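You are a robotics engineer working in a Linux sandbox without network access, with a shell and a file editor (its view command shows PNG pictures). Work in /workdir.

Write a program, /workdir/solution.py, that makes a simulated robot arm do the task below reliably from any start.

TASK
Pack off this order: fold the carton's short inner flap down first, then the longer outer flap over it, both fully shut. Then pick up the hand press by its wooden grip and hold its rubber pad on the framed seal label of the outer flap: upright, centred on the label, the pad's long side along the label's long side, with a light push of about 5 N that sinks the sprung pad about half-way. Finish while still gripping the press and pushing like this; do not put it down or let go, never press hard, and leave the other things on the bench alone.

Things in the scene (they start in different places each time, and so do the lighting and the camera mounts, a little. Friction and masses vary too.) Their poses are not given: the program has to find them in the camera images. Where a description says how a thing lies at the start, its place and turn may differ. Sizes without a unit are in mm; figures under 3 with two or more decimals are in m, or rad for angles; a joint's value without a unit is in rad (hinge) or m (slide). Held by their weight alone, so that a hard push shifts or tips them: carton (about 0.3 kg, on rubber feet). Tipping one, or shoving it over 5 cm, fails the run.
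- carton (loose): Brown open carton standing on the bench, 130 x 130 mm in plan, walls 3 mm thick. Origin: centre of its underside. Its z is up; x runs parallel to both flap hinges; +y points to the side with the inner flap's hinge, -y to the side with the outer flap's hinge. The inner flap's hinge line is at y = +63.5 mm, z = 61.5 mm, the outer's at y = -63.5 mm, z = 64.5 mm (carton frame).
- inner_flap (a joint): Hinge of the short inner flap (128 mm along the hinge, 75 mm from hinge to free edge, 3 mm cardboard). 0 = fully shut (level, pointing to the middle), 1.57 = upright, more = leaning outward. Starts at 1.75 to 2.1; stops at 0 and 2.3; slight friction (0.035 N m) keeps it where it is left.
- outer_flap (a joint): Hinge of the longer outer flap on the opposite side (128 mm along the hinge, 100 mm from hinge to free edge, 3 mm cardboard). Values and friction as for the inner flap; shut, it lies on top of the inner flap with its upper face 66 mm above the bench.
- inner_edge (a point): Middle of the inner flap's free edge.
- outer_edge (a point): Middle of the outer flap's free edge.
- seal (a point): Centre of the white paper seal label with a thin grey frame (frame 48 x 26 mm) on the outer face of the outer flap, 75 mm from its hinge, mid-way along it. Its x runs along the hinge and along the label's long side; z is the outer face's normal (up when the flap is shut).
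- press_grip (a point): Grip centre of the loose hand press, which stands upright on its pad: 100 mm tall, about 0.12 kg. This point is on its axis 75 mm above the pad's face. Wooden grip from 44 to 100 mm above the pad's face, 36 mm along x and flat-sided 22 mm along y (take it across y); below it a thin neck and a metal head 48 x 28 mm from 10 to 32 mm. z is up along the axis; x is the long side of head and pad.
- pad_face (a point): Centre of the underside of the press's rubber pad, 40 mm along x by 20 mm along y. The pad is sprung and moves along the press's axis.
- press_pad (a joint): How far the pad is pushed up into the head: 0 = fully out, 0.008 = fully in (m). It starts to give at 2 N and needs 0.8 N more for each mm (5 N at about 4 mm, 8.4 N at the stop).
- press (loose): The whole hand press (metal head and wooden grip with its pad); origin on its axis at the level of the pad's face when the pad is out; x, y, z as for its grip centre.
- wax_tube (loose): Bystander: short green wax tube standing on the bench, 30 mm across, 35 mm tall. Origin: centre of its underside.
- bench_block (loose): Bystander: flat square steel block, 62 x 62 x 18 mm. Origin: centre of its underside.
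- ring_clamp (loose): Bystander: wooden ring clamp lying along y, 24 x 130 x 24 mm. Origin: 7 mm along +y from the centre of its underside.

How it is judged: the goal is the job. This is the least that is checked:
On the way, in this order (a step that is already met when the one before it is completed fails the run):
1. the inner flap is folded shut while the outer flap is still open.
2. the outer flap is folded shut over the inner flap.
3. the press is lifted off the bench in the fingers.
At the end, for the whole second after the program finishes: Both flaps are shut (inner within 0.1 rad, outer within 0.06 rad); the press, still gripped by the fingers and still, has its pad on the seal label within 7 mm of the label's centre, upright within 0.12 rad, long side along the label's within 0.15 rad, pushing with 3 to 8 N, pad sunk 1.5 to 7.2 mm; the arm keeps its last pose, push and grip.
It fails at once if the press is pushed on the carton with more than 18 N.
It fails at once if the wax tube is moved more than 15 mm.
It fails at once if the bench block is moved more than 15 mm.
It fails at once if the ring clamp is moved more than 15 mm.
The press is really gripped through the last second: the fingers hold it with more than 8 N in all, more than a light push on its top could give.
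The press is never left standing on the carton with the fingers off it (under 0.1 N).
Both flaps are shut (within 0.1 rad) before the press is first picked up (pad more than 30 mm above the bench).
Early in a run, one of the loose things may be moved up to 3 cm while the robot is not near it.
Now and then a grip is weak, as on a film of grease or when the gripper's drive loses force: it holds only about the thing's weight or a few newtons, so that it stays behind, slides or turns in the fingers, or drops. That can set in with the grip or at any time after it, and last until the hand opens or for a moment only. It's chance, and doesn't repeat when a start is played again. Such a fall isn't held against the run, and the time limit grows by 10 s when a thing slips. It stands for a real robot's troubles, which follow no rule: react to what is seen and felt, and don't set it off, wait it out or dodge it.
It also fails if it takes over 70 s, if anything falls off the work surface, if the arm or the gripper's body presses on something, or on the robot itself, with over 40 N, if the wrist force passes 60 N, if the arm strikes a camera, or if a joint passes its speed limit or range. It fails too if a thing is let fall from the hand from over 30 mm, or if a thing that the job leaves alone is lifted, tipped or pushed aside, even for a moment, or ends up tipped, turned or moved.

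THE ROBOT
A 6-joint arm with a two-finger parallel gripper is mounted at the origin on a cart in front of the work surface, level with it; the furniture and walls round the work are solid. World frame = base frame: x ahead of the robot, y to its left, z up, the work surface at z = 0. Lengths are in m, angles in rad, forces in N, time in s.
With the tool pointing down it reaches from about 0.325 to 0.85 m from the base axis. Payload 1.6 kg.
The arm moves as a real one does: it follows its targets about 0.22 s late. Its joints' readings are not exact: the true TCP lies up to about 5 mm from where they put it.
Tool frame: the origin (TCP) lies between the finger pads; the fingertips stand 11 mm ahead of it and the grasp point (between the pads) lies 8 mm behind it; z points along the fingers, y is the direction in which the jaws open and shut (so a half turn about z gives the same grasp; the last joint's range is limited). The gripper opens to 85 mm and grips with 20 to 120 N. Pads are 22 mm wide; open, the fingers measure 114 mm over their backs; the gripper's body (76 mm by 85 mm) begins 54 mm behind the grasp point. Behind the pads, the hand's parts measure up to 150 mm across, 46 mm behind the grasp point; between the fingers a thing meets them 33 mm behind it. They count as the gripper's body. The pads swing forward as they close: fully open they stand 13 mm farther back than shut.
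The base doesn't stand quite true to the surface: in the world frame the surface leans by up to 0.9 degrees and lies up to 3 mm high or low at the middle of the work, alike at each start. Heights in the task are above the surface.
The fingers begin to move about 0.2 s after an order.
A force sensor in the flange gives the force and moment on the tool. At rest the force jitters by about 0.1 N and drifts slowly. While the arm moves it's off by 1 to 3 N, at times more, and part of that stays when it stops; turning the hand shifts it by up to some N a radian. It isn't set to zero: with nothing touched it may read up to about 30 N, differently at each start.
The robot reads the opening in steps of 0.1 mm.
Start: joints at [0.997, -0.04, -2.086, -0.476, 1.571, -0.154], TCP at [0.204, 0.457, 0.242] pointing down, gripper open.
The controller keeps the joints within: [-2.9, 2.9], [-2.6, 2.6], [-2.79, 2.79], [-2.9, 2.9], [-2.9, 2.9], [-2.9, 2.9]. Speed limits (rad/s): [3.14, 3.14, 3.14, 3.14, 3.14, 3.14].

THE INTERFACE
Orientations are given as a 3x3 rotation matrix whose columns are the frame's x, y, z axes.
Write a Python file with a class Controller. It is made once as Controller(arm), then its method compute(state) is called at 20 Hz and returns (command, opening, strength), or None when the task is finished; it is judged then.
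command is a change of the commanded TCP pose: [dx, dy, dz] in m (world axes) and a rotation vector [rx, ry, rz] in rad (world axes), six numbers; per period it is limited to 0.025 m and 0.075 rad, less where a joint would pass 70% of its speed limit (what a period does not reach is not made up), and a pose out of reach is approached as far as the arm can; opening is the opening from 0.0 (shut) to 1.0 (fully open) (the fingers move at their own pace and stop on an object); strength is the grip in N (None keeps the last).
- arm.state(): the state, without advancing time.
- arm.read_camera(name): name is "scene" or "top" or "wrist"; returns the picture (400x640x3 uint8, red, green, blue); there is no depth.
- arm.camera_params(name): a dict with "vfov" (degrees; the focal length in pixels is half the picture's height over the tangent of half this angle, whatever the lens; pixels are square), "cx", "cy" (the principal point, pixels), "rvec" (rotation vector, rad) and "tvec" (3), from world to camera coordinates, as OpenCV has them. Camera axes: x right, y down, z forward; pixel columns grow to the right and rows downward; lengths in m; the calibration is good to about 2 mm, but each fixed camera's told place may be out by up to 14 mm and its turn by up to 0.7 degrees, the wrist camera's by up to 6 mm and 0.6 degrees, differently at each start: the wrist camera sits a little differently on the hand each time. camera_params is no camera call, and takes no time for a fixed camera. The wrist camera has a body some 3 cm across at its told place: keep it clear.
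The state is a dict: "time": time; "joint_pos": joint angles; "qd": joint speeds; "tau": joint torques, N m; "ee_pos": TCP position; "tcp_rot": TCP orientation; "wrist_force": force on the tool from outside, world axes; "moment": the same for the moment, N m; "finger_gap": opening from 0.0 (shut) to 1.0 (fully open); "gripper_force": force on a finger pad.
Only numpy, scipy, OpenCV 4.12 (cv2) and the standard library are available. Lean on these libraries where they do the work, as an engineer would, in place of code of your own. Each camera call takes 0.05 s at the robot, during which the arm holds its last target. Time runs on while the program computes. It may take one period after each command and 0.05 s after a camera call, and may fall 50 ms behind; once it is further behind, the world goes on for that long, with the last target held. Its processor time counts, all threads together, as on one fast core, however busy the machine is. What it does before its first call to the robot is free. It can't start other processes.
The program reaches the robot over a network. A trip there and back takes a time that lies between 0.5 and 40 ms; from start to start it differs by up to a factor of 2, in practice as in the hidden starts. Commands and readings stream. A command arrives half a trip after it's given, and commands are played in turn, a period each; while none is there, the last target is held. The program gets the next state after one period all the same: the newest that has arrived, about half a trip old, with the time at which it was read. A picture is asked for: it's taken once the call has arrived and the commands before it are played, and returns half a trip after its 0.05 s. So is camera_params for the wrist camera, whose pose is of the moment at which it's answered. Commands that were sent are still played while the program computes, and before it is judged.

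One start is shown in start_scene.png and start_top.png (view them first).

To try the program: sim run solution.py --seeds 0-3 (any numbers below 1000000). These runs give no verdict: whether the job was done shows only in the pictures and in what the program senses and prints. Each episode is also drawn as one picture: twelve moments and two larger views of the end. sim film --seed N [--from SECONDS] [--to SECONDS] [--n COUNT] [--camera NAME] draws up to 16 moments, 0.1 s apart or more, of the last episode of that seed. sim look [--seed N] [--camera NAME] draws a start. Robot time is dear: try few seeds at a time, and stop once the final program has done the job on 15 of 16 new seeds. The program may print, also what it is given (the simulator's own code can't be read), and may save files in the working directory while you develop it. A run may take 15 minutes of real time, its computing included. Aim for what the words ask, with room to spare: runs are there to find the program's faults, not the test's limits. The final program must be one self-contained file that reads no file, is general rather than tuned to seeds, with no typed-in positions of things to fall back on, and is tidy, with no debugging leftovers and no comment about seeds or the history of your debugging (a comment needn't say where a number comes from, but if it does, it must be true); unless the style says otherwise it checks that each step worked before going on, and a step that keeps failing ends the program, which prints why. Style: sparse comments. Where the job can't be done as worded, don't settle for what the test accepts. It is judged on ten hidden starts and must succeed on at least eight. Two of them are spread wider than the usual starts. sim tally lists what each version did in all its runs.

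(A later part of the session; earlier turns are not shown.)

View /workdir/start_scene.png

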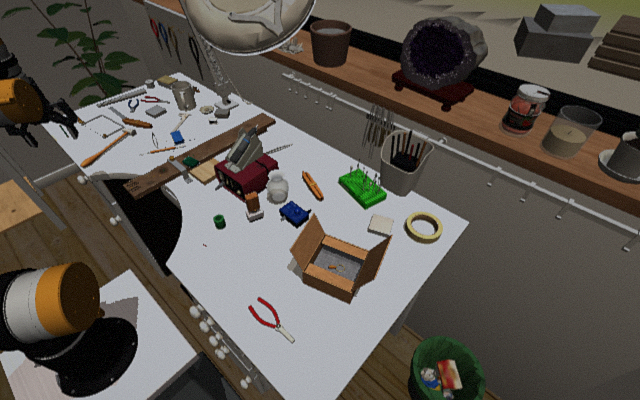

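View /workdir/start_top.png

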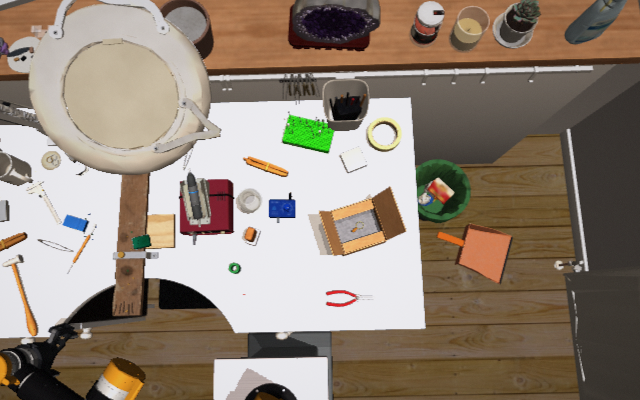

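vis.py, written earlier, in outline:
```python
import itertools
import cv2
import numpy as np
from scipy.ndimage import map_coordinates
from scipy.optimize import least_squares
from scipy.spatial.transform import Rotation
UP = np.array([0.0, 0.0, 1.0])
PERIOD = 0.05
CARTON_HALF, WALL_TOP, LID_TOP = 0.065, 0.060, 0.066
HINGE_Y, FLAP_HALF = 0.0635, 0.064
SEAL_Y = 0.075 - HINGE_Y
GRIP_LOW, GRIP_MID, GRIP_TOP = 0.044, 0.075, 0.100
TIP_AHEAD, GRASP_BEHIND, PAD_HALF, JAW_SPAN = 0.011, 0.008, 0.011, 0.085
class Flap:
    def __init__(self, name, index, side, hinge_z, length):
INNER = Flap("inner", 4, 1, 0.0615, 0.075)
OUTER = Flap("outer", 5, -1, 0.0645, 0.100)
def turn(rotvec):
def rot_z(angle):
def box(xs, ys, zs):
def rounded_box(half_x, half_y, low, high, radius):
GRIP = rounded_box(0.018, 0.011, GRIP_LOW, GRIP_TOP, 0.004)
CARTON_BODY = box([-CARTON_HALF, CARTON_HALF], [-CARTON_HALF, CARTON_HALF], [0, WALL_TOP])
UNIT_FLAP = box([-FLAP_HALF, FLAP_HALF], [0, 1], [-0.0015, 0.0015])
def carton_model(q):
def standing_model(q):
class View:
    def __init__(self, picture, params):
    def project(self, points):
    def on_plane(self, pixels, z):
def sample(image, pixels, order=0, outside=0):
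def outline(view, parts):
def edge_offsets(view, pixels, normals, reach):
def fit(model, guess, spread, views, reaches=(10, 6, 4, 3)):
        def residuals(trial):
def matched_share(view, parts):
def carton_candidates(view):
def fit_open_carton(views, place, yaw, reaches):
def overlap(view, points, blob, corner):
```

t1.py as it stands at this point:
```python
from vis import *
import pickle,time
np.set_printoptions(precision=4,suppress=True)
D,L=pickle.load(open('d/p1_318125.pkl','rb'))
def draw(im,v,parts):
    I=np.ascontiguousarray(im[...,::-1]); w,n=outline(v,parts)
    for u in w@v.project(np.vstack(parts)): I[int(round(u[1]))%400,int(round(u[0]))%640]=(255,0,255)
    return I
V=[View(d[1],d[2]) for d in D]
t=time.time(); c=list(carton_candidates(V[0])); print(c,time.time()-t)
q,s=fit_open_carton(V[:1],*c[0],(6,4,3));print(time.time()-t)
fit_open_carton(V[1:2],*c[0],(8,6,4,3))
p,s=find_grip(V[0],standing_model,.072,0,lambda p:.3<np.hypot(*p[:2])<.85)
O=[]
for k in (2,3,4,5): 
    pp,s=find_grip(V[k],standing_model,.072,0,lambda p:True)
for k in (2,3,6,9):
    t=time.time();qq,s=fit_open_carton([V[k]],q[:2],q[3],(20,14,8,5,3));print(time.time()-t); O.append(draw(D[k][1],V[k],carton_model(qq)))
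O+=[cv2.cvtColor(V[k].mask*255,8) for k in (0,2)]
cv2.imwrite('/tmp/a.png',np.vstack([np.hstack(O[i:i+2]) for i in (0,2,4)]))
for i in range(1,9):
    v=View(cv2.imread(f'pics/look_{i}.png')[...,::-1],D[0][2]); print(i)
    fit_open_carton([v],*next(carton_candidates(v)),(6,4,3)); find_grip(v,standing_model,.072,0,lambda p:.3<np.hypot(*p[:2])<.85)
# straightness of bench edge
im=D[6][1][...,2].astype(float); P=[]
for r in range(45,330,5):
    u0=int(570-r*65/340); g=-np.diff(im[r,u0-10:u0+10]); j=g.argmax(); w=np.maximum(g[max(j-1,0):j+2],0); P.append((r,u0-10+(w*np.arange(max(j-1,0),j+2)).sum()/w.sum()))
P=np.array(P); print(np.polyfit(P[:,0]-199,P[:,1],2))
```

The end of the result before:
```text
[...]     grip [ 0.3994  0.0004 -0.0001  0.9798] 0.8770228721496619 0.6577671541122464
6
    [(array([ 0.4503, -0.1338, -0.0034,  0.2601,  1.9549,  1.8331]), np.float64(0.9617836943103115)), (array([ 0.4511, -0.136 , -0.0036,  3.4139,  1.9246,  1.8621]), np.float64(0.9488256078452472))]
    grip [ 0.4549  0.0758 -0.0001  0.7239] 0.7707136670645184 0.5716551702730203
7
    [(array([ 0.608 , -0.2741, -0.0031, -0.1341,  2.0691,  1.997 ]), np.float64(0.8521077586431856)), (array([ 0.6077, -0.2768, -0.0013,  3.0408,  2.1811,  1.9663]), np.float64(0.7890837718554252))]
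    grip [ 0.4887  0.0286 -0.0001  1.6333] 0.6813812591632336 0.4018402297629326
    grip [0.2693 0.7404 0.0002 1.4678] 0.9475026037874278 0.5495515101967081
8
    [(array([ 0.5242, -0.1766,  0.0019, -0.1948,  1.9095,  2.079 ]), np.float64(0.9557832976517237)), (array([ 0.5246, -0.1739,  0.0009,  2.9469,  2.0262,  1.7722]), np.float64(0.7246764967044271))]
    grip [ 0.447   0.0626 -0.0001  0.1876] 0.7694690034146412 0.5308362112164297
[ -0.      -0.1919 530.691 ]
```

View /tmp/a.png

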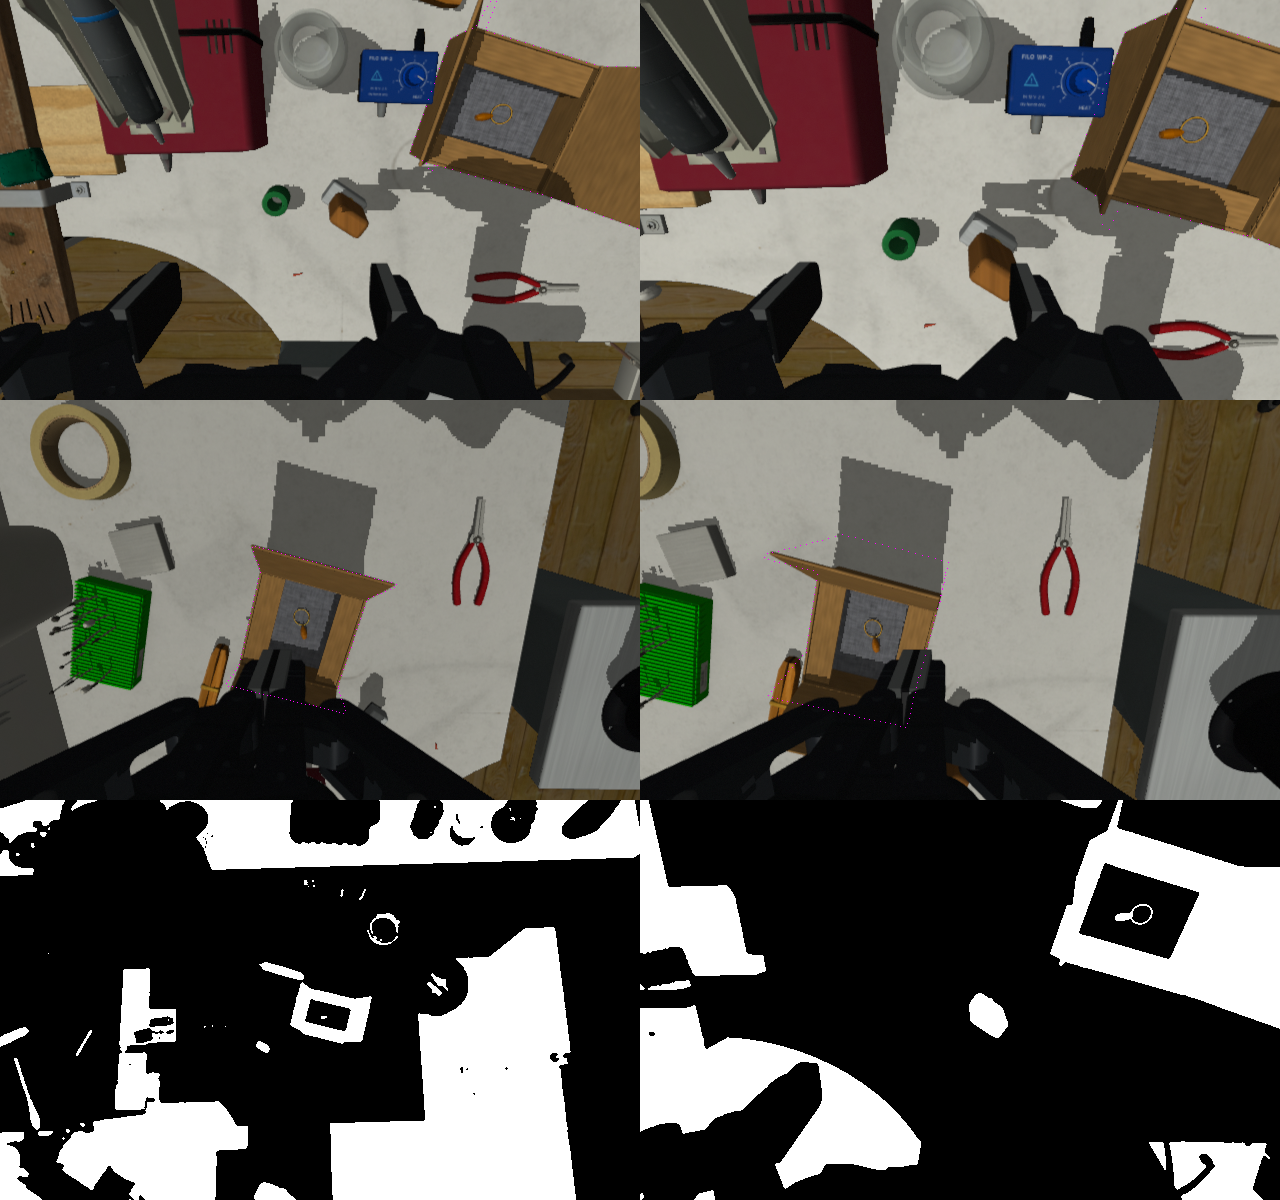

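```bash
cd /workdir; cat >> vis.py <<'E'


def camera_shift(views, tcp, tool):
    """How far the wrist camera sits from its told place (tool axes), from the open finger pads' edges.

    The last view was taken at the given tool pose."""
    tip, t = TIP_AHEAD - 0.013, np.linspace(0, 1, 12)[:, None]
    view, points, normals = views[-1], [], []
    for side in (1, -1):
        y = side * JAW_SPAN / 2
        middle = view.project(tcp + tool @ [0, y + side * 0.003, tip - 0.015])
        for a, b in (([0.008, y, tip], [-0.008, y, tip]),
                     ([-PAD_HALF, y, tip - 0.004], [-PAD_HALF, y, tip - 0.022]),
                     ([PAD_HALF, y + side * 0.001, tip], [PAD_HALF, y + side * 0.006, tip])):
            edge = tcp + (a + t * np.subtract(b, a)) @ tool.T
            start, end = view.project(edge[[0, -1]])
            normal = (end - start)[::-1] * [1, -1] / np.linalg.norm(end - start)
            points.append(edge)
            normals.append(np.tile(normal * np.sign(normal @ (start - middle)), (len(t), 1)))
    points, normals = np.vstack(points), np.vstack(normals)
    light = cv2.GaussianBlur(np.sqrt(np.mean([v.value for v in views], axis=0)), (0, 0), 0.8)
    shift = np.zeros(3)
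    for span in (0.008, 0.0016):
        trials = shift + box(*[np.linspace(-span, span, 13)] * 3)
        pixels = view.project(points - (trials @ tool.T)[:, None])
        rise = sample(light, pixels + normals, order=1) - sample(light, pixels - normals, order=1)
        shift = trials[rise.mean(axis=1).argmax()]
    return shift
E
cat > t2.py <<'E'
from vis import *
import pickle,time
np.set_printoptions(precision=4,suppress=True)
D,L=pickle.load(open('d/p1_318125.pkl','rb'))
V=[View(d[1],d[2]) for d in D]
for k in (2,3,4,5):
    st=D[k][3];t=time.time(); s=camera_shift([V[k]],st['ee_pos'],st['tcp_rot']); print(s,time.time()-t)
    V[k].pos+=st['tcp_rot']@s
    find_grip(V[k],standing_model,.072,0,lambda p:abs(p[1])<.05)
k=2;st=D[k][3]
for i in (9,11,12,13,14,15): print(camera_shift([View(cv2.imread(f'pics/look_{i}.png')[...,::-1],D[k][2])],st['ee_pos'],st['tcp_rot']))
E
python3 t2.py
```

```text
[ 0.0064 -0.0013  0.0005] 0.03695178031921387
    grip [ 0.4384  0.013  -0.0037  0.9375] 0.9381226441836076 0.8573522111535813
[ 0.0059 -0.0008  0.0005] 0.03802227973937988
    grip [ 0.4367  0.0131 -0.0031  0.9506] 0.7508468446038565 0.6289412922670327
[ 0.0043 -0.0003  0.0045] 0.03710675239562988
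    grip [ 0.4372  0.0151 -0.006   0.9746] 0.9194247986749979 0.8454372572131965
[ 0.0072 -0.0011 -0.0011] 0.0363459587097168
    grip [ 0.4377  0.0121 -0.0029  0.9736] 0.9042221021978277 0.8146145064845295
[ 0.0029 -0.0021  0.0037]
[0.0037 0.0037 0.0027]
[ 0.0061 -0.0011  0.0003]
[-0.0008 -0.0003  0.0037]
[-0.0011 -0.0003 -0.0035]
[-0.0051 -0.0016 -0.0019]
```

```bash
cd /workdir; cat > ctl.py <<'E'


def find_seal(view, carton):
    """Centre and direction of the label: a hole of its size in the cardboard, near where it should be."""
    expected = carton[:3] + rot_z(carton[3]) @ [0, SEAL_Y, LID_TOP]
    contours, _ = cv2.findContours(1 - view.mask, cv2.RETR_LIST, cv2.CHAIN_APPROX_NONE)
    for contour in contours:
        rim = view.on_plane(contour[:, 0], expected[2])[:, :2] - expected[:2]
        centre, (a, b), angle = cv2.minAreaRect((rim * 1000).astype(np.float32))
        if np.hypot(*centre) < 45 and min(a,b)>8: print('   seal', centre, a, b, angle) #DBG
        if np.hypot(*centre) < 45 and 42 < max(a, b) < 62 and 22 < min(a, b) < 38:
            yaw = np.radians(angle) + (0 if a > b else np.pi / 2)
            return expected + [centre[0] / 1000, centre[1] / 1000, 0], yaw
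    return None


def pointing_down(yaw):
    return rot_z(yaw) @ np.diag([1.0, -1.0, -1.0])


def nearest_half_turn(yaw, to):
    return to + (yaw - to + np.pi / 2) % np.pi - np.pi / 2


def bearing(point):
    return np.arctan2(point[1], point[0])


class Failure(Exception):
    pass


class Controller:
    def __init__(self, arm):
        self.arm = arm
        self.state = None
        self.pos = self.rot = None
        self.opening = 1.0
        self.shift = np.zeros(3)
        self.carton = self.press = None
        self.steps = self.job()
        self.D, self.L, self.tag = [], [], '' #DBG

    def compute(self, state):
        self.state = state
        if self.pos is not None: self.L.append((state, self.pos.copy(), self.tag)) #DBG
        try:
            return next(self.steps)
        except StopIteration:
            print("Done: both flaps are shut and the press is held on the seal.")
        except Failure as failure:
            print(f"Stopped: {failure}.")
        import pickle; name = '/workdir/d/r_%d.pkl' % (abs(self.D[0][2]['tvec'][0]) * 1e6); pickle.dump((self.D, self.L), open(name, 'wb')); print(name) #DBG
        return None

    def log(self, tag, *a): #DBG
        np.set_printoptions(precision=4, suppress=True, linewidth=200); self.tag = tag; print('%.2f' % self.state['time'], tag, *a) #DBG

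    # Motion

    def step(self, pos=None, rot=None):
        pos = self.pos if pos is None else np.array(pos, float)
        rot = self.rot if rot is None else rot
        command = np.concatenate([pos - self.pos, Rotation.from_matrix(rot @ self.rot.T).as_rotvec()])
        self.pos, self.rot = pos, rot
        yield command, self.opening, 50.0

    def wait(self, seconds):
        """Holds still and returns the mean wrist force."""
        forces = []
        for _ in range(round(seconds / PERIOD)):
            yield from self.step()
            forces.append(self.state["wrist_force"])
        return np.mean(forces, axis=0)

    def move(self, pos, rot=None, speed=0.35, settle=0.0):
        start, start_rot = self.pos, self.rot
        way = np.array(pos) - start
        spin = np.zeros(3) if rot is None else Rotation.from_matrix(rot @ start_rot.T).as_rotvec()
        length = np.linalg.norm(way)
        count = int(max(1.5 * length / speed, 1.5 * np.linalg.norm(spin) / 1.4, 2 * np.sqrt(length)) / PERIOD) + 1
        for t in np.arange(1, count + 1) / count:
            share = t * t * (3 - 2 * t)
            yield from self.step(start + share * way, turn(share * spin) @ start_rot)
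        if settle:
            yield from self.wait(settle)

    def touch_down(self, depth, force, speed):
        rest = (yield from self.wait(0.25))[2]
        floor = self.pos[2] - depth
        while self.pos[2] > floor:
            yield from self.step(self.pos - UP * speed * PERIOD)
            if self.state["wrist_force"][2] - rest > force:
                yield from self.step([*self.pos[:2], self.state["ee_pos"][2]])
                return True
        return False

    # Looking

    def look(self, camera):
        picture, params = self.arm.read_camera(camera), self.arm.camera_params(camera)
        self.D.append((camera, picture, params, self.state, self.shift, self.tag)) #DBG
        view = View(picture, params)
        if camera == "wrist":
            tcp, tool, gap = self.state["ee_pos"], self.state["tcp_rot"], self.state["finger_gap"]
            view.pos += tool @ self.shift
            inner, tip = gap * JAW_SPAN / 2 - 0.001, TIP_AHEAD - 0.013 * gap ** 2
            for side in (1, -1):
                for part in (box([-0.013, 0.013], [inner, inner + 0.017], [tip + 0.001, tip - 0.05]),
                             box([-0.02, 0.018], [inner + 0.004, 0.075], [tip - 0.036, -0.08])):
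                    hull = cv2.convexHull(view.project(tcp + (part * [1, side, 1]) @ tool.T).astype(np.int32))
                    cv2.fillConvexPoly(view.hidden, hull, 1)
        return view

    def survey(self):
        top, scene, first = self.look("top"), self.look("scene"), self.look("wrist")
        rough, share = max((fit_open_carton([top], *c, (6, 4, 3)) for c in carton_candidates(top)), key=lambda r: r[1])
        self.press, score = find_grip(top, standing_model, 0.072, 0, lambda p: np.linalg.norm(p - rough[:3]) < 0.6)
        self.log('rough', rough, share, self.press, score) #DBG
        rot = pointing_down(nearest_half_turn(rough[3], bearing(rough)))
        yield from self.move(rough[:3] + rot @ [-0.03, -0.02, -0.27], rot, speed=0.5, settle=0.9)
        self.pos, self.rot = self.state["ee_pos"], self.state["tcp_rot"]
        self.shift = camera_shift([first, self.look("wrist")], self.pos, self.rot)
        view = self.look("wrist")
        self.carton, share = fit_open_carton([view], *next(carton_candidates(view)), (20, 14, 8, 5, 3))
        self.log('carton', self.carton, share, self.shift) #DBG
        self.press[:3] += self.carton[:3] - rough[:3]

    def view_carton(self):
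        rot = pointing_down(nearest_half_turn(self.carton[3] + np.pi / 2, bearing(self.carton) - 0.7))
        yield from self.move([*self.pos[:2], max(self.pos[2], 0.2)])
        yield from self.move(self.carton[:3] + rot @ [-0.015, -0.02, -0.27], rot, settle=0.55)
        view = self.look("wrist")
        best, share = None, -1
        for dx, dy in itertools.product((0, -0.02, 0.02), repeat=2):
            result = fit(carton_model, self.carton + [dx, dy, 0, 0, 0, 0], [0.01, 0.01, 0.001, 0.1, 0.02, 0.02], [view])
            if result[1] > share:
                best, share = result
            if share > 0.75:
                break
        self.log('view', best, share) #DBG
        self.carton = best
        return view

    def fold(self, flap):
        frame, angle = rot_z(self.carton[3]), self.carton[flap.index]
        hinge = self.carton[:3] + frame @ [0, flap.side * HINGE_Y, flap.hinge_z]

        def tcp(out, height):
            return hinge + frame[:, 1] * flap.side * (out + PAD_HALF) + UP * (height + TIP_AHEAD)

        radius = flap.length - 0.025
        start = tcp(0.02 - flap.length * np.cos(angle), min(flap.length * np.sin(angle) - 0.016, radius))
        self.log('fold') #DBG
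        yield from self.move(start + UP * 0.07, settle=0.1)
        yield from self.move(start, speed=0.15, settle=0.1)
        yield from self.move(tcp(0, radius), speed=0.1)
        last = np.arcsin(0.007 / radius)
        for t in np.linspace(0, 1, 32):
            a = np.pi / 2 + (last - np.pi / 2) * t * t * (3 - 2 * t)
            yield from self.step(tcp(-radius * np.cos(a), radius * np.sin(a)))
        yield from self.wait(0.25)
        self.log('touch') #DBG
        ok = yield from self.touch_down(0.016, 2.5, 0.005)
        self.log('touched', ok, self.pos[2] - TIP_AHEAD - hinge[2] - 0.0015) #DBG
        self.carton[flap.index] = 0
        self.carton[2] = self.pos[2] - TIP_AHEAD - flap.hinge_z - 0.0015

    def job(self):
        self.pos, self.rot = self.state["ee_pos"], self.state["tcp_rot"]
        yield from self.survey()
        self.opening = 0.0
        view = yield from self.view_carton()
        for flap in (INNER, OUTER):
            yield from self.fold(flap)
            view = yield from self.view_carton()
        seal, yaw = find_seal(view, self.carton)
        yaw = nearest_half_turn(yaw, bearing(seal))
        self.opening = 0.65
        for back, height in ((0.04, 0.21), (0, 0.135)):
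            rot = pointing_down(nearest_half_turn(self.press[3], yaw))
            yield from self.move(self.press[:3] + rot @ [-back, 0, -height], rot, settle=0.6)
            self.press, score = find_grip(self.look('wrist'), standing_model, 0.072, self.carton[2], lambda p: np.hypot(*(p - self.press[:3])[:2]) < 0.08)
            self.log('press', self.press, score)
        rot = pointing_down(nearest_half_turn(self.press[3], bearing(rot[:, 0])))
        yield from self.move(self.press[:3] + UP * (GRIP_MID + 0.002 - GRASP_BEHIND), rot, speed=0.12, settle=0.3)
        self.opening = 0
        self.log('close')
        yield from self.wait(0.9)
        self.look('wrist')
        self.log('lift', self.state['finger_gap'], self.state['gripper_force'])
        yield from self.move(self.pos + UP * 0.095, speed=0.2, settle=0.3)
        self.look('wrist')
        rot = pointing_down(yaw)
        yield from self.move(seal + rot @ [-0.05, 0, -0.069 - 0.025], rot, speed=0.25, settle=0.6)
        self.log('hover', seal, yaw)
        seal, _ = find_seal(self.look('wrist'), self.carton) or (seal, 0)
        self.log('hover', seal, _)
        yield from self.move(seal + UP * 0.075, speed=0.1, settle=0.4)
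        self.look('wrist')
        self.log('push')
        yield from self.touch_down(0.018, 6.5, 0.004)
        yield from self.wait(1.0)
        yield from self.move(self.pos + UP * 0.002)
        yield from self.wait(1.0)
        self.look('wrist'); self.look('scene')
E
cat vis.py ctl.py > dev.py; sim run dev.py --seeds 0-1
```

```text
seed 0: ran (39.21 s, 0.22 s of it while the program computed)
  peaks (forces smoothed over 0.04 s; joint_speed as a share of its limit): {'wrist_N': 8.96, 'joint_speed': 0.43}
  printed:
        [(array([ 0.52467949, -0.25102564, -0.00227036, -0.32372571,  2.0385164 ,
            2.06741631]), np.float64(0.9642811834074473)), (array([ 5.24371645e-01, -2.50101529e-01, -2.55319776e-03,  2.81974247e+00,
            1.99557616e+00,  1.89814674e+00]), np.float64(0.7434651535414519))]
        [(array([4.68769195e-01, 3.58118190e-01, 7.88452917e-04, 1.40947237e+00,
           1.99587232e+00, 2.04490779e+00]), np.float64(0.14971349617557814)), (array([4.66297567e-01, 3.58221241e-01, 9.67337853e-04, 4.56747744e+00,
           2.05176000e+00, 1.96482604e+00]), np.float64(0.20662153652049609))]
        [(array([ 5.07909280e-01, -3.19875602e-01, -5.72137480e-04, -1.39825011e-01,
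            1.97998017e+00,  1.96518374e+00]), np.float64(0.31230784723716837)), (array([ 5.08982127e-01, -3.14949793e-01, -1.29002987e-03,  3.00784602e+00,
            1.92001083e+00,  1.85010219e+00]), np.float64(0.3050729905140589))]
        grip [ 4.97512168e-01  3.94148688e-02 -1.18525687e-04  1.76937214e+00] 0.9305317543916242 0.7340219429051943
    0.00 rough [ 0.5247 -0.251  -0.0023 -0.3237  2.0385  2.0674] 0.9642811834074473 [ 0.4975  0.0394 -0.0001  1.7694] 0.7340219429051943
        [(array([ 0.5185, -0.2501, -0.0014, -0.3119,  2.0349,  2.0811]), np.float64(0.9361773818543792)), (array([ 0.5182, -0.2496, -0.0003,  2.8334,  2.0695,  1.7765]), np.float64(0.6828810169253758))]
    3.44 carton [ 0.5185 -0.2501 -0.0014 -0.3119  2.0349  2.0811] 0.9361773818543792 [ 0.0029 -0.0019  0.0037]
    5.99 view [ 0.5208 -0.2513 -0.0014 -0.3132  2.0385  2.0725] 0.9891321305607752
    5.99 fold
    10.46 touch
    11.21 touched True 0.004565998703772599
    13.11 view [ 0.5213 -0.2511  0.0002 -0.3166  0.007   2.076 ] 0.9696069802720534
    13.11 fold
    17.88 touch
    18.93 touched True 0.0030099825962892775
    20.77 view [ 0.521  -0.2521  0.0022 -0.3181  0.0054 -0.0241] 0.952312174314048
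       seal (-0.11740684509277344, -0.518035888671875) 31.824298858642578 53.92259979248047 71.8005142211914
        grip [ 0.5003  0.0521 -0.0023  1.7743] 0.962153734280534 0.8800876804742531
    22.90 press [ 0.5003  0.0521 -0.0023  1.7743] 0.8800876804742531
        grip [ 0.4993  0.0531 -0.0026  1.7789] 0.9641046816525478 0.9153920240532613
    24.18 press [ 0.4993  0.0531 -0.0026  1.7789] 0.9153920240532613
    25.39 close
    26.29 lift 0.25081967213114753 50.950289368629456
    29.78 hover [ 0.5245 -0.2417  0.0682] -0.317640949010094
       seal (-2.546266555786133, 0.9993209838867188) 32.0728759765625 53.974510192871094 71.7523422241211
    29.78 hover [ 0.522  -0.2402  0.0682] 2.8231109446235605
    31.06 push
    Done: both flaps are shut and the press is held on the seal.
    /workdir/d/r_129621.pkl
seed 1: ran (38.72 s, 0.22 s of it while the program computed)
  peaks (forces smoothed over 0.04 s; joint_speed as a share of its limit): {'wrist_N': 10.39, 'joint_speed': 0.43}
  printed:
        [(array([ 0.55246899, -0.26137219, -0.00429759,  0.29801824,  1.8406146 ,
            1.90509354]), np.float64(0.956567765836828)), (array([ 5.54164661e-01, -2.65286300e-01, -2.09455981e-03,  3.45589434e+00,
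            2.05394415e+00,  1.83860994e+00]), np.float64(0.9007654599972688))]
        [(array([4.32589325e-01, 3.74002489e-01, 8.98118363e-04, 1.43881229e+00,
           1.86110174e+00, 2.01218744e+00]), np.float64(0.1870588090677389)), (array([4.43507835e-01, 3.75148281e-01, 1.26380567e-03, 4.62666732e+00,
           2.02064517e+00, 1.93983072e+00]), np.float64(0.1723505215650488))]
        [(array([ 6.50677209e-01, -2.20461918e-01,  3.81799880e-04,  3.05282168e-01,
            1.71977008e+00,  2.00391660e+00]), np.float64(0.20876584489407585)), (array([ 6.50833396e-01, -2.20506984e-01,  2.13691687e-04,  3.44021764e+00,
            1.96080003e+00,  1.70305560e+00]), np.float64(0.21362607571479506))]
        grip [ 4.70059439e-01 -9.22263533e-02 -1.14215254e-04  1.09557643e-01] 0.9086937954392172 0.6862862231289193
    0.00 rough [ 0.5525 -0.2614 -0.0043  0.298   1.8406  1.9051] 0.956567765836828 [ 0.4701 -0.0922 -0.0001  0.1096] 0.6862862231289193
        [(array([ 0.564 , -0.2808, -0.0014,  0.302 ,  1.8675,  1.8937]), np.float64(0.8047697742524761)), (array([ 0.5634, -0.2791, -0.    ,  3.4444,  1.9339,  1.8818]), np.float64(0.4899601929090943))]
    3.55 carton [ 0.564  -0.2808 -0.0014  0.302   1.8675  1.8937] 0.8047697742524761 [0.004  0.004  0.0024]
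    6.10 view [ 0.5641 -0.282  -0.0013  0.3026  1.8797  1.8958] 0.869150151076528
    6.10 fold
    10.32 touch
    11.22 touched True 0.004113563284396606
    13.12 view [ 0.5636 -0.2806  0.0009  0.3024  0.0009  1.9099] 0.8754550586627211
    13.12 fold
    17.59 touch
    18.89 touched True 0.0018746826527463747
    20.74 view [ 0.5639 -0.2818  0.002   0.3014  0.0033 -0.0225] 0.9463091357929729
       seal (0.36785316467285156, -0.2521953582763672) 53.6187629699707 31.99197769165039 17.24057388305664
        grip [ 0.4658 -0.1294  0.0001  0.1141] 0.6012589156494913 0.4585937912619211
    22.91 press [ 0.4658 -0.1294  0.0001  0.1141] 0.4585937912619211
        grip [ 0.4704 -0.1288 -0.0031  0.102 ] 0.9729501381548027 0.9188151806350918
    24.18 press [ 0.4704 -0.1288 -0.0031  0.102 ] 0.9188151806350918
    25.45 close
    26.35 lift 0.25081967213114753 50.822389125823975
    29.14 hover [ 0.5608 -0.2711  0.068 ] 0.3009047791926822
       seal (-0.04424285888671875, 1.6752300262451172) 53.99861145019531 32.13191604614258 17.158145904541016
    29.14 hover [ 0.5604 -0.2691  0.068 ] 0.2994661395718214
    30.47 push
    Done: both flaps are shut and the press is held on the seal.
    /workdir/d/r_127276.pkl
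seed 0 drawn, picture: /workdir/pics/film_6_0.png
seed 1 drawn, picture: /workdir/pics/film_6_1.png
2 run
```

View /workdir/pics/film_6_1.png

```bash
cd /workdir; cat > show.py <<'E'
import cv2,numpy as np,pickle,sys
D,L=pickle.load(open(sys.argv[1],'rb'))
idx=[int(a) for a in sys.argv[2:]]
W=[]
for i in idx:
    I=np.ascontiguousarray(D[i][1][...,::-1]); cv2.putText(I,'%d %.1f %s'%(i,D[i][3]['time'],D[i][5]),(5,20),0,.6,(0,255,255),2); W.append(I)
if len(W)%2: W.append(W[0]*0)
cv2.imwrite('/tmp/a.png',np.vstack([np.hstack(W[i:i+2]) for i in range(0,len(W),2)]))
E
python3 show.py d/r_127276.pkl 4 6 7 8 9 10 12 14; python3 -c "
import pickle,numpy as np
np.set_printoptions(precision=2,suppress=True)
D,L=pickle.load(open('d/r_127276.pkl','rb'))
for i,(st,p,t) in enumerate(L):
  T=st['time']
  if 18.2<T<19.5 or (T>30.2 and i%2) or 25.7<T<26.5: print('%.2f %.2f %.2f'%(T,p[2]*1e3,st['ee_pos'][2]*1e3),st['wrist_force'],st['moment'],round(st['gripper_force'],1),round(st['finger_gap'],3),t)
"; python3 -c "import matplotlib"
```

View /tmp/a.png

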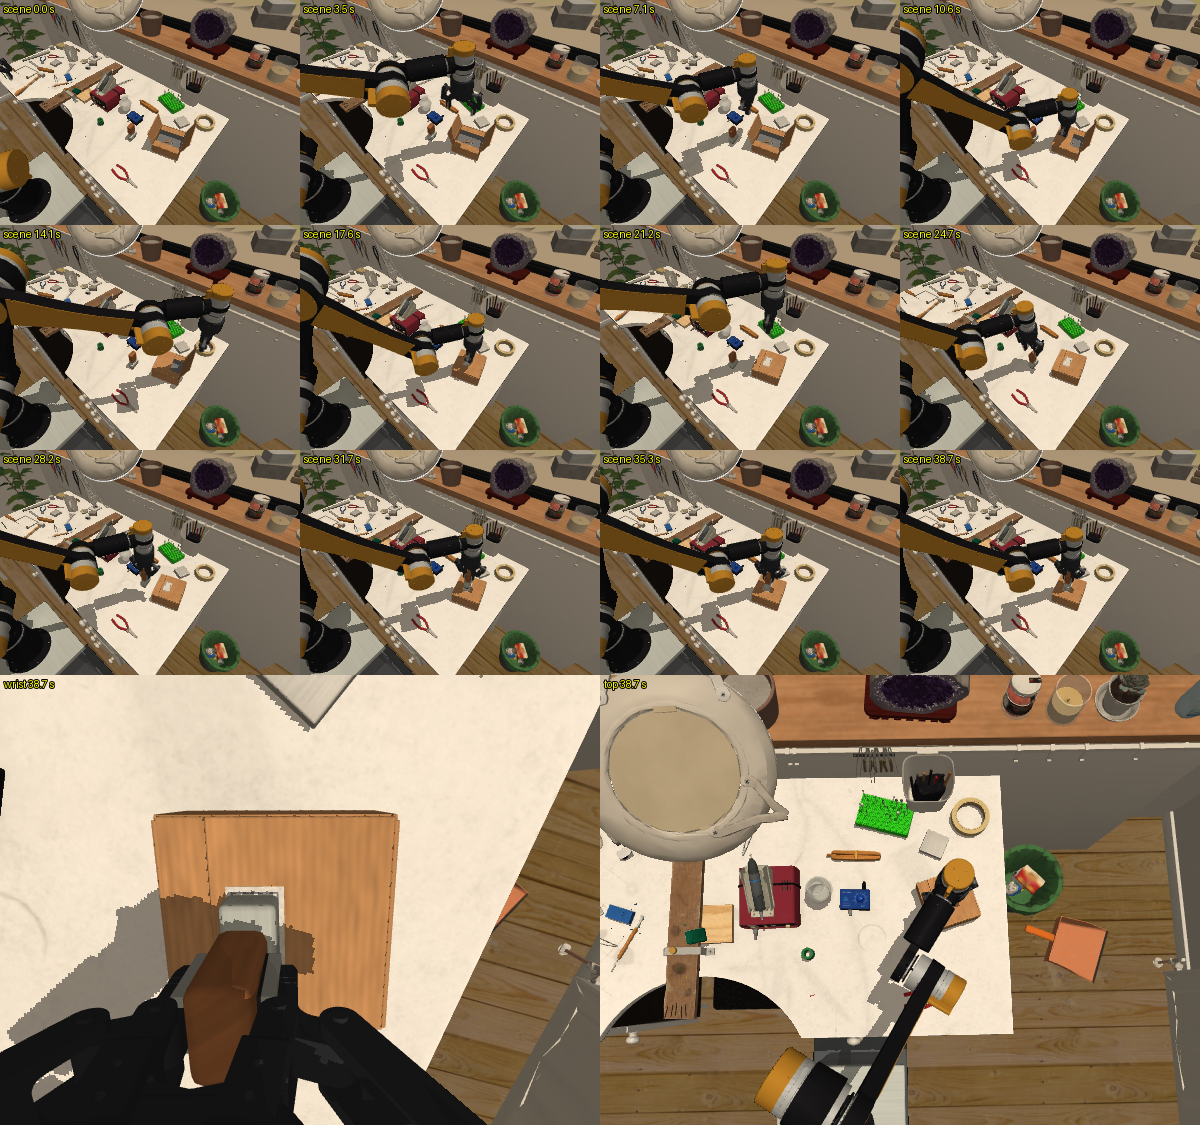

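```text
18.24 81.44 82.50 [-4.39 -2.34 -1.4 ] [-0.04  0.04 -0.07] 0.1 0.0 touch
18.29 81.19 82.26 [-4.33 -2.55 -1.78] [-0.03  0.04 -0.07] 0.1 0.0 touch
18.34 80.94 82.02 [-4.31 -2.3  -1.4 ] [-0.03  0.04 -0.07] 0.1 0.0 touch
18.39 80.69 81.77 [-4.33 -2.47 -1.67] [-0.03  0.04 -0.08] 0.1 0.0 touch
18.44 80.44 81.53 [-4.93 -2.22 -1.23] [-0.02  0.06 -0.08] 0.1 0.0 touch
18.49 80.19 81.27 [-5.09 -2.24 -1.46] [-0.02  0.06 -0.08] 0.1 0.0 touch
18.54 79.94 81.02 [-4.87 -2.17 -1.48] [-0.01  0.06 -0.07] 0.1 0.0 touch
18.59 79.69 80.77 [-4.95 -2.21 -1.84] [-0.02  0.08 -0.07] 0.1 0.0 touch
18.64 79.44 80.52 [-4.56 -2.44 -1.49] [-0.02  0.08 -0.07] 0.1 0.0 touch
18.69 79.19 80.28 [-4.36 -2.4  -1.78] [-0.01  0.08 -0.07] 0.1 0.0 touch
18.74 78.94 80.02 [-4.67 -2.43 -1.83] [-0.    0.09 -0.07] 0.2 0.0 touch
18.79 78.69 79.87 [-6.17 -1.58  0.31] [ 0.19  0.39 -0.08] 1.3 0.0 touch
18.84 78.44 79.82 [-8.09 -0.11  3.04] [ 0.42  0.78 -0.08] 2.6 0.0 touch
18.89 79.82 79.76 [-9.97  0.54  5.53] [ 0.62  1.15 -0.08] 3.8 0.0 touch
18.94 81.57 79.75 [-10.21   0.47   5.9 ] [ 0.63  1.22 -0.08] 3.9 0.0 touched
18.99 86.47 79.75 [-10.04   0.7    5.86] [ 0.64  1.22 -0.08] 4.0 0.0 touched
19.04 94.01 79.80 [-7.29 -1.31  2.94] [ 0.31  0.68 -0.08] 2.7 0.0 touched
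19.09 103.64 80.20 [-4.04 -2.66 -3.3 ] [ 0.03  0.02 -0.07] 0.0 0.0 touched
19.14 114.85 82.31 [-4.7  -2.75 -3.36] [ 0.01  0.05 -0.07] 0.0 0.0 touched
19.19 127.12 87.02 [-4.71 -2.02 -3.66] [ 0.03  0.04 -0.08] 0.0 0.0 touched
19.24 139.91 94.13 [-3.91 -2.09 -2.73] [ 0.02  0.02 -0.08] 0.0 0.0 touched
19.29 152.70 102.61 [-3.64 -1.69 -4.05] [ 0.04  0.02 -0.06] 0.0 0.0 touched
19.34 164.96 112.24 [-4.31 -1.62 -3.39] [ 0.03  0.02 -0.07] 0.0 0.0 touched
19.39 176.17 122.78 [-3.74 -3.48 -3.26] [ 0.02  0.02 -0.07] 0.0 0.0 touched
19.44 185.81 133.90 [-4.19 -2.69 -2.61] [ 0.02  0.02 -0.08] 0.0 0.0 touched
19.49 193.34 145.14 [-4.59 -2.18 -1.97] [ 0.01  0.02 -0.08] 0.0 0.0 touched
25.75 65.91 66.11 [-1.98 -5.53 -2.49] [-0.03  0.05 -0.1 ] 0.0 0.51 close
25.80 65.91 66.06 [-2.05 -5.55 -2.36] [-0.02  0.05 -0.1 ] 0.0 0.422 close
25.85 65.91 66.02 [-1.76 -5.35 -2.48] [-0.03  0.05 -0.09] 0.0 0.333 close
25.90 65.91 66.04 [-3.79 -6.36 -1.33] [ 0.06  0.12 -0.1 ] 49.8 0.251 close
25.95 65.91 66.06 [-2.34 -5.1  -1.14] [ 0.01  0.12 -0.09] 50.8 0.251 close
26.00 65.91 66.06 [-2.4  -5.34 -1.33] [ 0.    0.12 -0.09] 50.8 0.251 close
26.05 65.91 66.06 [-2.15 -5.45 -1.34] [ 0.    0.12 -0.1 ] 50.8 0.251 close
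26.10 65.91 66.06 [-2.51 -5.54 -1.49] [-0.    0.11 -0.1 ] 50.8 0.251 close
26.15 65.91 66.05 [-2.31 -5.39 -1.57] [-0.02  0.09 -0.1 ] 50.8 0.251 close
26.20 65.91 66.02 [-2.22 -5.32 -1.49] [-0.02  0.05 -0.1 ] 50.8 0.251 close
26.25 65.91 66.00 [-1.96 -5.5  -1.64] [-0.04  0.04 -0.1 ] 50.8 0.251 close
26.30 65.91 66.00 [-2.05 -5.56 -1.38] [-0.04  0.03 -0.1 ] 50.8 0.251 close
26.35 65.91 65.99 [-1.87 -5.66 -1.33] [-0.04  0.02 -0.1 ] 50.8 0.251 close
26.48 67.12 65.98 [-2.14 -5.26 -1.43] [-0.02  0.07 -0.09] 50.8 0.251 lift
30.22 142.98 144.25 [-1.52 -4.84 -4.24] [-0.02  0.06 -0.08] 50.6 0.251 hover
30.32 142.98 143.59 [-2.28 -5.58 -3.79] [-0.03  0.06 -0.1 ] 50.6 0.251 hover
30.42 142.98 143.29 [-1.56 -5.24 -3.75] [-0.04  0.05 -0.09] 50.6 0.251 hover
30.58 142.98 143.09 [-1.44 -5.13 -3.32] [-0.03  0.05 -0.08] 50.6 0.251 push
30.68 142.98 143.05 [-1.53 -4.86 -3.74] [-0.04  0.05 -0.08] 50.6 0.251 push
30.78 142.98 143.03 [-1.82 -4.98 -3.42] [-0.04  0.06 -0.08] 50.6 0.251 push
30.88 142.58 142.99 [-2.07 -6.44 -3.23] [-0.13  0.11 -0.09] 50.6 0.251 push
30.98 142.18 142.89 [-1.36 -6.01 -3.48] [-0.03  0.05 -0.1 ] 50.6 0.251 push
31.08 141.78 142.74 [-1.6  -5.64 -3.92] [-0.03  0.05 -0.1 ] 50.6 0.251 push
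31.18 141.38 142.52 [-1.81 -5.68 -3.62] [-0.04  0.06 -0.09] 50.6 0.251 push
31.28 140.98 142.31 [-2.05 -6.33 -3.45] [-0.04  0.05 -0.1 ] 50.6 0.251 push
31.38 140.58 142.08 [-1.83 -6.55 -3.54] [-0.04  0.06 -0.1 ] 50.6 0.251 push
31.48 140.18 141.84 [-2.09 -6.05 -3.32] [-0.05  0.05 -0.11] 50.6 0.251 push
31.58 139.78 141.35 [-2.34 -6.32 -3.34] [-0.04  0.05 -0.11] 50.6 0.251 push
31.68 139.38 140.66 [-2.38 -5.9  -3.69] [-0.04  0.06 -0.1 ] 50.6 0.251 push
31.78 138.98 140.11 [-2.37 -5.64 -3.52] [-0.04  0.06 -0.11] 50.6 0.251 push
31.88 138.58 139.61 [-2.74 -5.96 -3.51] [-0.04  0.05 -0.1 ] 50.6 0.251 push
31.98 138.18 139.16 [-2.13 -5.48 -3.43] [-0.03  0.05 -0.09] 50.6 0.251 push
32.08 137.78 138.72 [-2.22 -5.79 -3.67] [-0.04  0.06 -0.1 ] 50.6 0.251 push
32.18 137.38 138.30 [-2.25 -5.77 -3.47] [-0.04  0.06 -0.09] 50.6 0.251 push
32.28 136.98 137.89 [-2.15 -5.99 -3.47] [-0.04  0.05 -0.1 ] 50.6 0.251 push
32.38 136.58 137.48 [-2.23 -5.76 -3.42] [-0.04  0.05 -0.1 ] 50.6 0.251 push
32.48 136.18 137.08 [-2.42 -5.7  -3.19] [-0.04  0.05 -0.09] 50.6 0.251 push
32.58 135.78 136.68 [-2.7  -5.76 -3.09] [-0.04  0.05 -0.1 ] 50.6 0.251 push
32.68 135.38 136.27 [-2.44 -5.96 -3.08] [-0.04  0.05 -0.1 ] 50.6 0.251 push
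32.78 134.98 135.88 [-2.73 -5.87 -3.04] [-0.04  0.05 -0.1 ] 50.6 0.251 push
32.88 134.58 135.48 [-2.38 -5.95 -2.96] [-0.04  0.05 -0.09] 50.6 0.251 push
32.98 134.18 135.07 [-2.15 -6.15 -2.67] [-0.04  0.04 -0.1 ] 50.6 0.251 push
33.08 133.78 134.67 [-2.6  -6.12 -2.95] [-0.04  0.05 -0.1 ] 50.6 0.251 push
33.18 133.38 134.27 [-2.29 -6.25 -2.71] [-0.04  0.05 -0.1 ] 50.6 0.251 push
33.28 132.98 133.88 [-2.16 -6.14 -3.02] [-0.04  0.05 -0.11] 50.6 0.251 push
33.38 132.58 133.47 [-2.44 -6.34 -2.95] [-0.04  0.05 -0.1 ] 50.6 0.251 push
33.48 132.18 133.07 [-2.61 -6.28 -3.29] [-0.03  0.06 -0.1 ] 50.6 0.251 push
33.58 131.78 132.67 [-2.72 -6.01 -3.13] [-0.04  0.05 -0.1 ] 50.6 0.251 push
33.68 131.38 132.27 [-2.32 -6.4  -3.22] [-0.04  0.06 -0.1 ] 50.6 0.251 push
33.78 130.98 131.88 [-2.07 -6.17 -3.4 ] [-0.04  0.05 -0.1 ] 50.6 0.251 push
33.88 130.58 131.58 [-3.49 -5.65 -2.08] [ 0.11  0.27 -0.1 ] 50.8 0.251 push
33.98 130.18 131.31 [-3.51 -5.28 -1.11] [ 0.18  0.4  -0.1 ] 50.9 0.251 push
34.08 129.78 130.90 [-3.53 -5.23 -0.99] [ 0.19  0.43 -0.09] 51.0 0.251 push
34.18 129.38 130.50 [-3.3  -5.15 -0.38] [ 0.2   0.45 -0.09] 51.0 0.251 push
34.28 128.98 130.08 [-3.64 -5.2   0.04] [ 0.21  0.47 -0.1 ] 51.1 0.251 push
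34.38 128.58 129.67 [-3.98 -5.45  0.61] [ 0.22  0.5  -0.1 ] 51.1 0.251 push
34.48 128.18 129.26 [-3.86 -5.55  0.97] [ 0.23  0.52 -0.11] 51.2 0.251 push
34.58 127.78 128.87 [-4.07 -5.24  1.72] [ 0.23  0.54 -0.1 ] 51.2 0.251 push
34.68 127.38 128.46 [-4.13 -5.16  1.64] [ 0.24  0.56 -0.1 ] 51.2 0.251 push
34.78 126.98 128.07 [-4.18 -5.28  1.58] [ 0.25  0.58 -0.1 ] 51.3 0.251 push
34.88 126.58 127.67 [-4.11 -4.99  2.16] [ 0.26  0.6  -0.1 ] 51.3 0.251 push
34.98 126.18 127.26 [-4.03 -5.12  2.39] [ 0.26  0.61 -0.1 ] 51.4 0.251 push
35.08 125.78 126.87 [-4.17 -4.99  2.82] [ 0.28  0.63 -0.1 ] 51.4 0.251 push
35.18 126.67 126.47 [-4.45 -4.93  3.41] [ 0.28  0.63 -0.1 ] 51.5 0.251 push
35.28 126.67 126.36 [-4.15 -4.7   3.47] [ 0.28  0.6  -0.1 ] 51.5 0.251 push
35.38 126.67 126.36 [-4.34 -4.71  3.48] [ 0.29  0.61 -0.09] 51.5 0.251 push
35.48 126.67 126.36 [-4.2  -4.65  3.47] [ 0.29  0.6  -0.1 ] 51.5 0.251 push
35.58 126.67 126.36 [-4.27 -4.76  3.51] [ 0.29  0.6  -0.1 ] 51.5 0.251 push
35.68 126.67 126.36 [-4.5  -4.75  3.7 ] [ 0.28  0.6  -0.1 ] 51.5 0.251 push
35.78 126.67 126.35 [-4.26 -5.15  3.66] [ 0.29  0.59 -0.09] 51.5 0.251 push
35.88 126.67 126.37 [-3.95 -4.52  3.44] [ 0.29  0.59 -0.1 ] 51.5 0.251 push
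35.98 126.67 126.36 [-4.6  -4.44  3.57] [ 0.28  0.6  -0.1 ] 51.5 0.251 push
36.08 126.67 126.35 [-4.09 -4.89  3.56] [ 0.29  0.6  -0.09] 51.5 0.251 push
36.18 126.67 126.36 [-4.31 -4.58  3.99] [ 0.29  0.61 -0.09] 51.5 0.251 push
36.28 128.67 126.36 [-4.35 -4.8   3.45] [ 0.28  0.6  -0.09] 51.5 0.251 push
36.38 128.67 126.30 [-3.01 -5.63  3.86] [ 0.06  0.29 -0.1 ] 51.4 0.251 push
36.48 128.67 126.39 [-1.3  -6.86  3.17] [-0.25 -0.08 -0.09] 51.4 0.251 push
36.58 128.67 126.65 [ 0.15 -8.09  2.61] [-0.47 -0.38 -0.09] 51.3 0.251 push
36.68 128.67 127.24 [ 0.03 -8.18  2.54] [-0.49 -0.41 -0.1 ] 51.3 0.251 push
36.78 128.67 127.73 [ 0.48 -8.18  1.76] [-0.48 -0.41 -0.1 ] 51.2 0.251 push
36.88 128.67 128.04 [-0.11 -8.48  1.57] [-0.48 -0.41 -0.1 ] 51.2 0.251 push
36.98 128.67 128.24 [ 0.14 -8.35  1.54] [-0.46 -0.4  -0.1 ] 51.2 0.251 push
37.08 128.67 128.37 [-0.09 -8.32  1.55] [-0.44 -0.38 -0.1 ] 51.2 0.251 push
37.18 128.67 128.44 [-0.05 -7.87  1.4 ] [-0.42 -0.36 -0.1 ] 51.2 0.251 push
37.28 128.67 128.48 [-0.39 -8.12  1.28] [-0.4  -0.33 -0.1 ] 51.1 0.251 push
Traceback (most recent call last):
  File "<string>", line 1, in <module>
    import matplotlib
ModuleNotFoundError: No module named 'matplotlib'
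```

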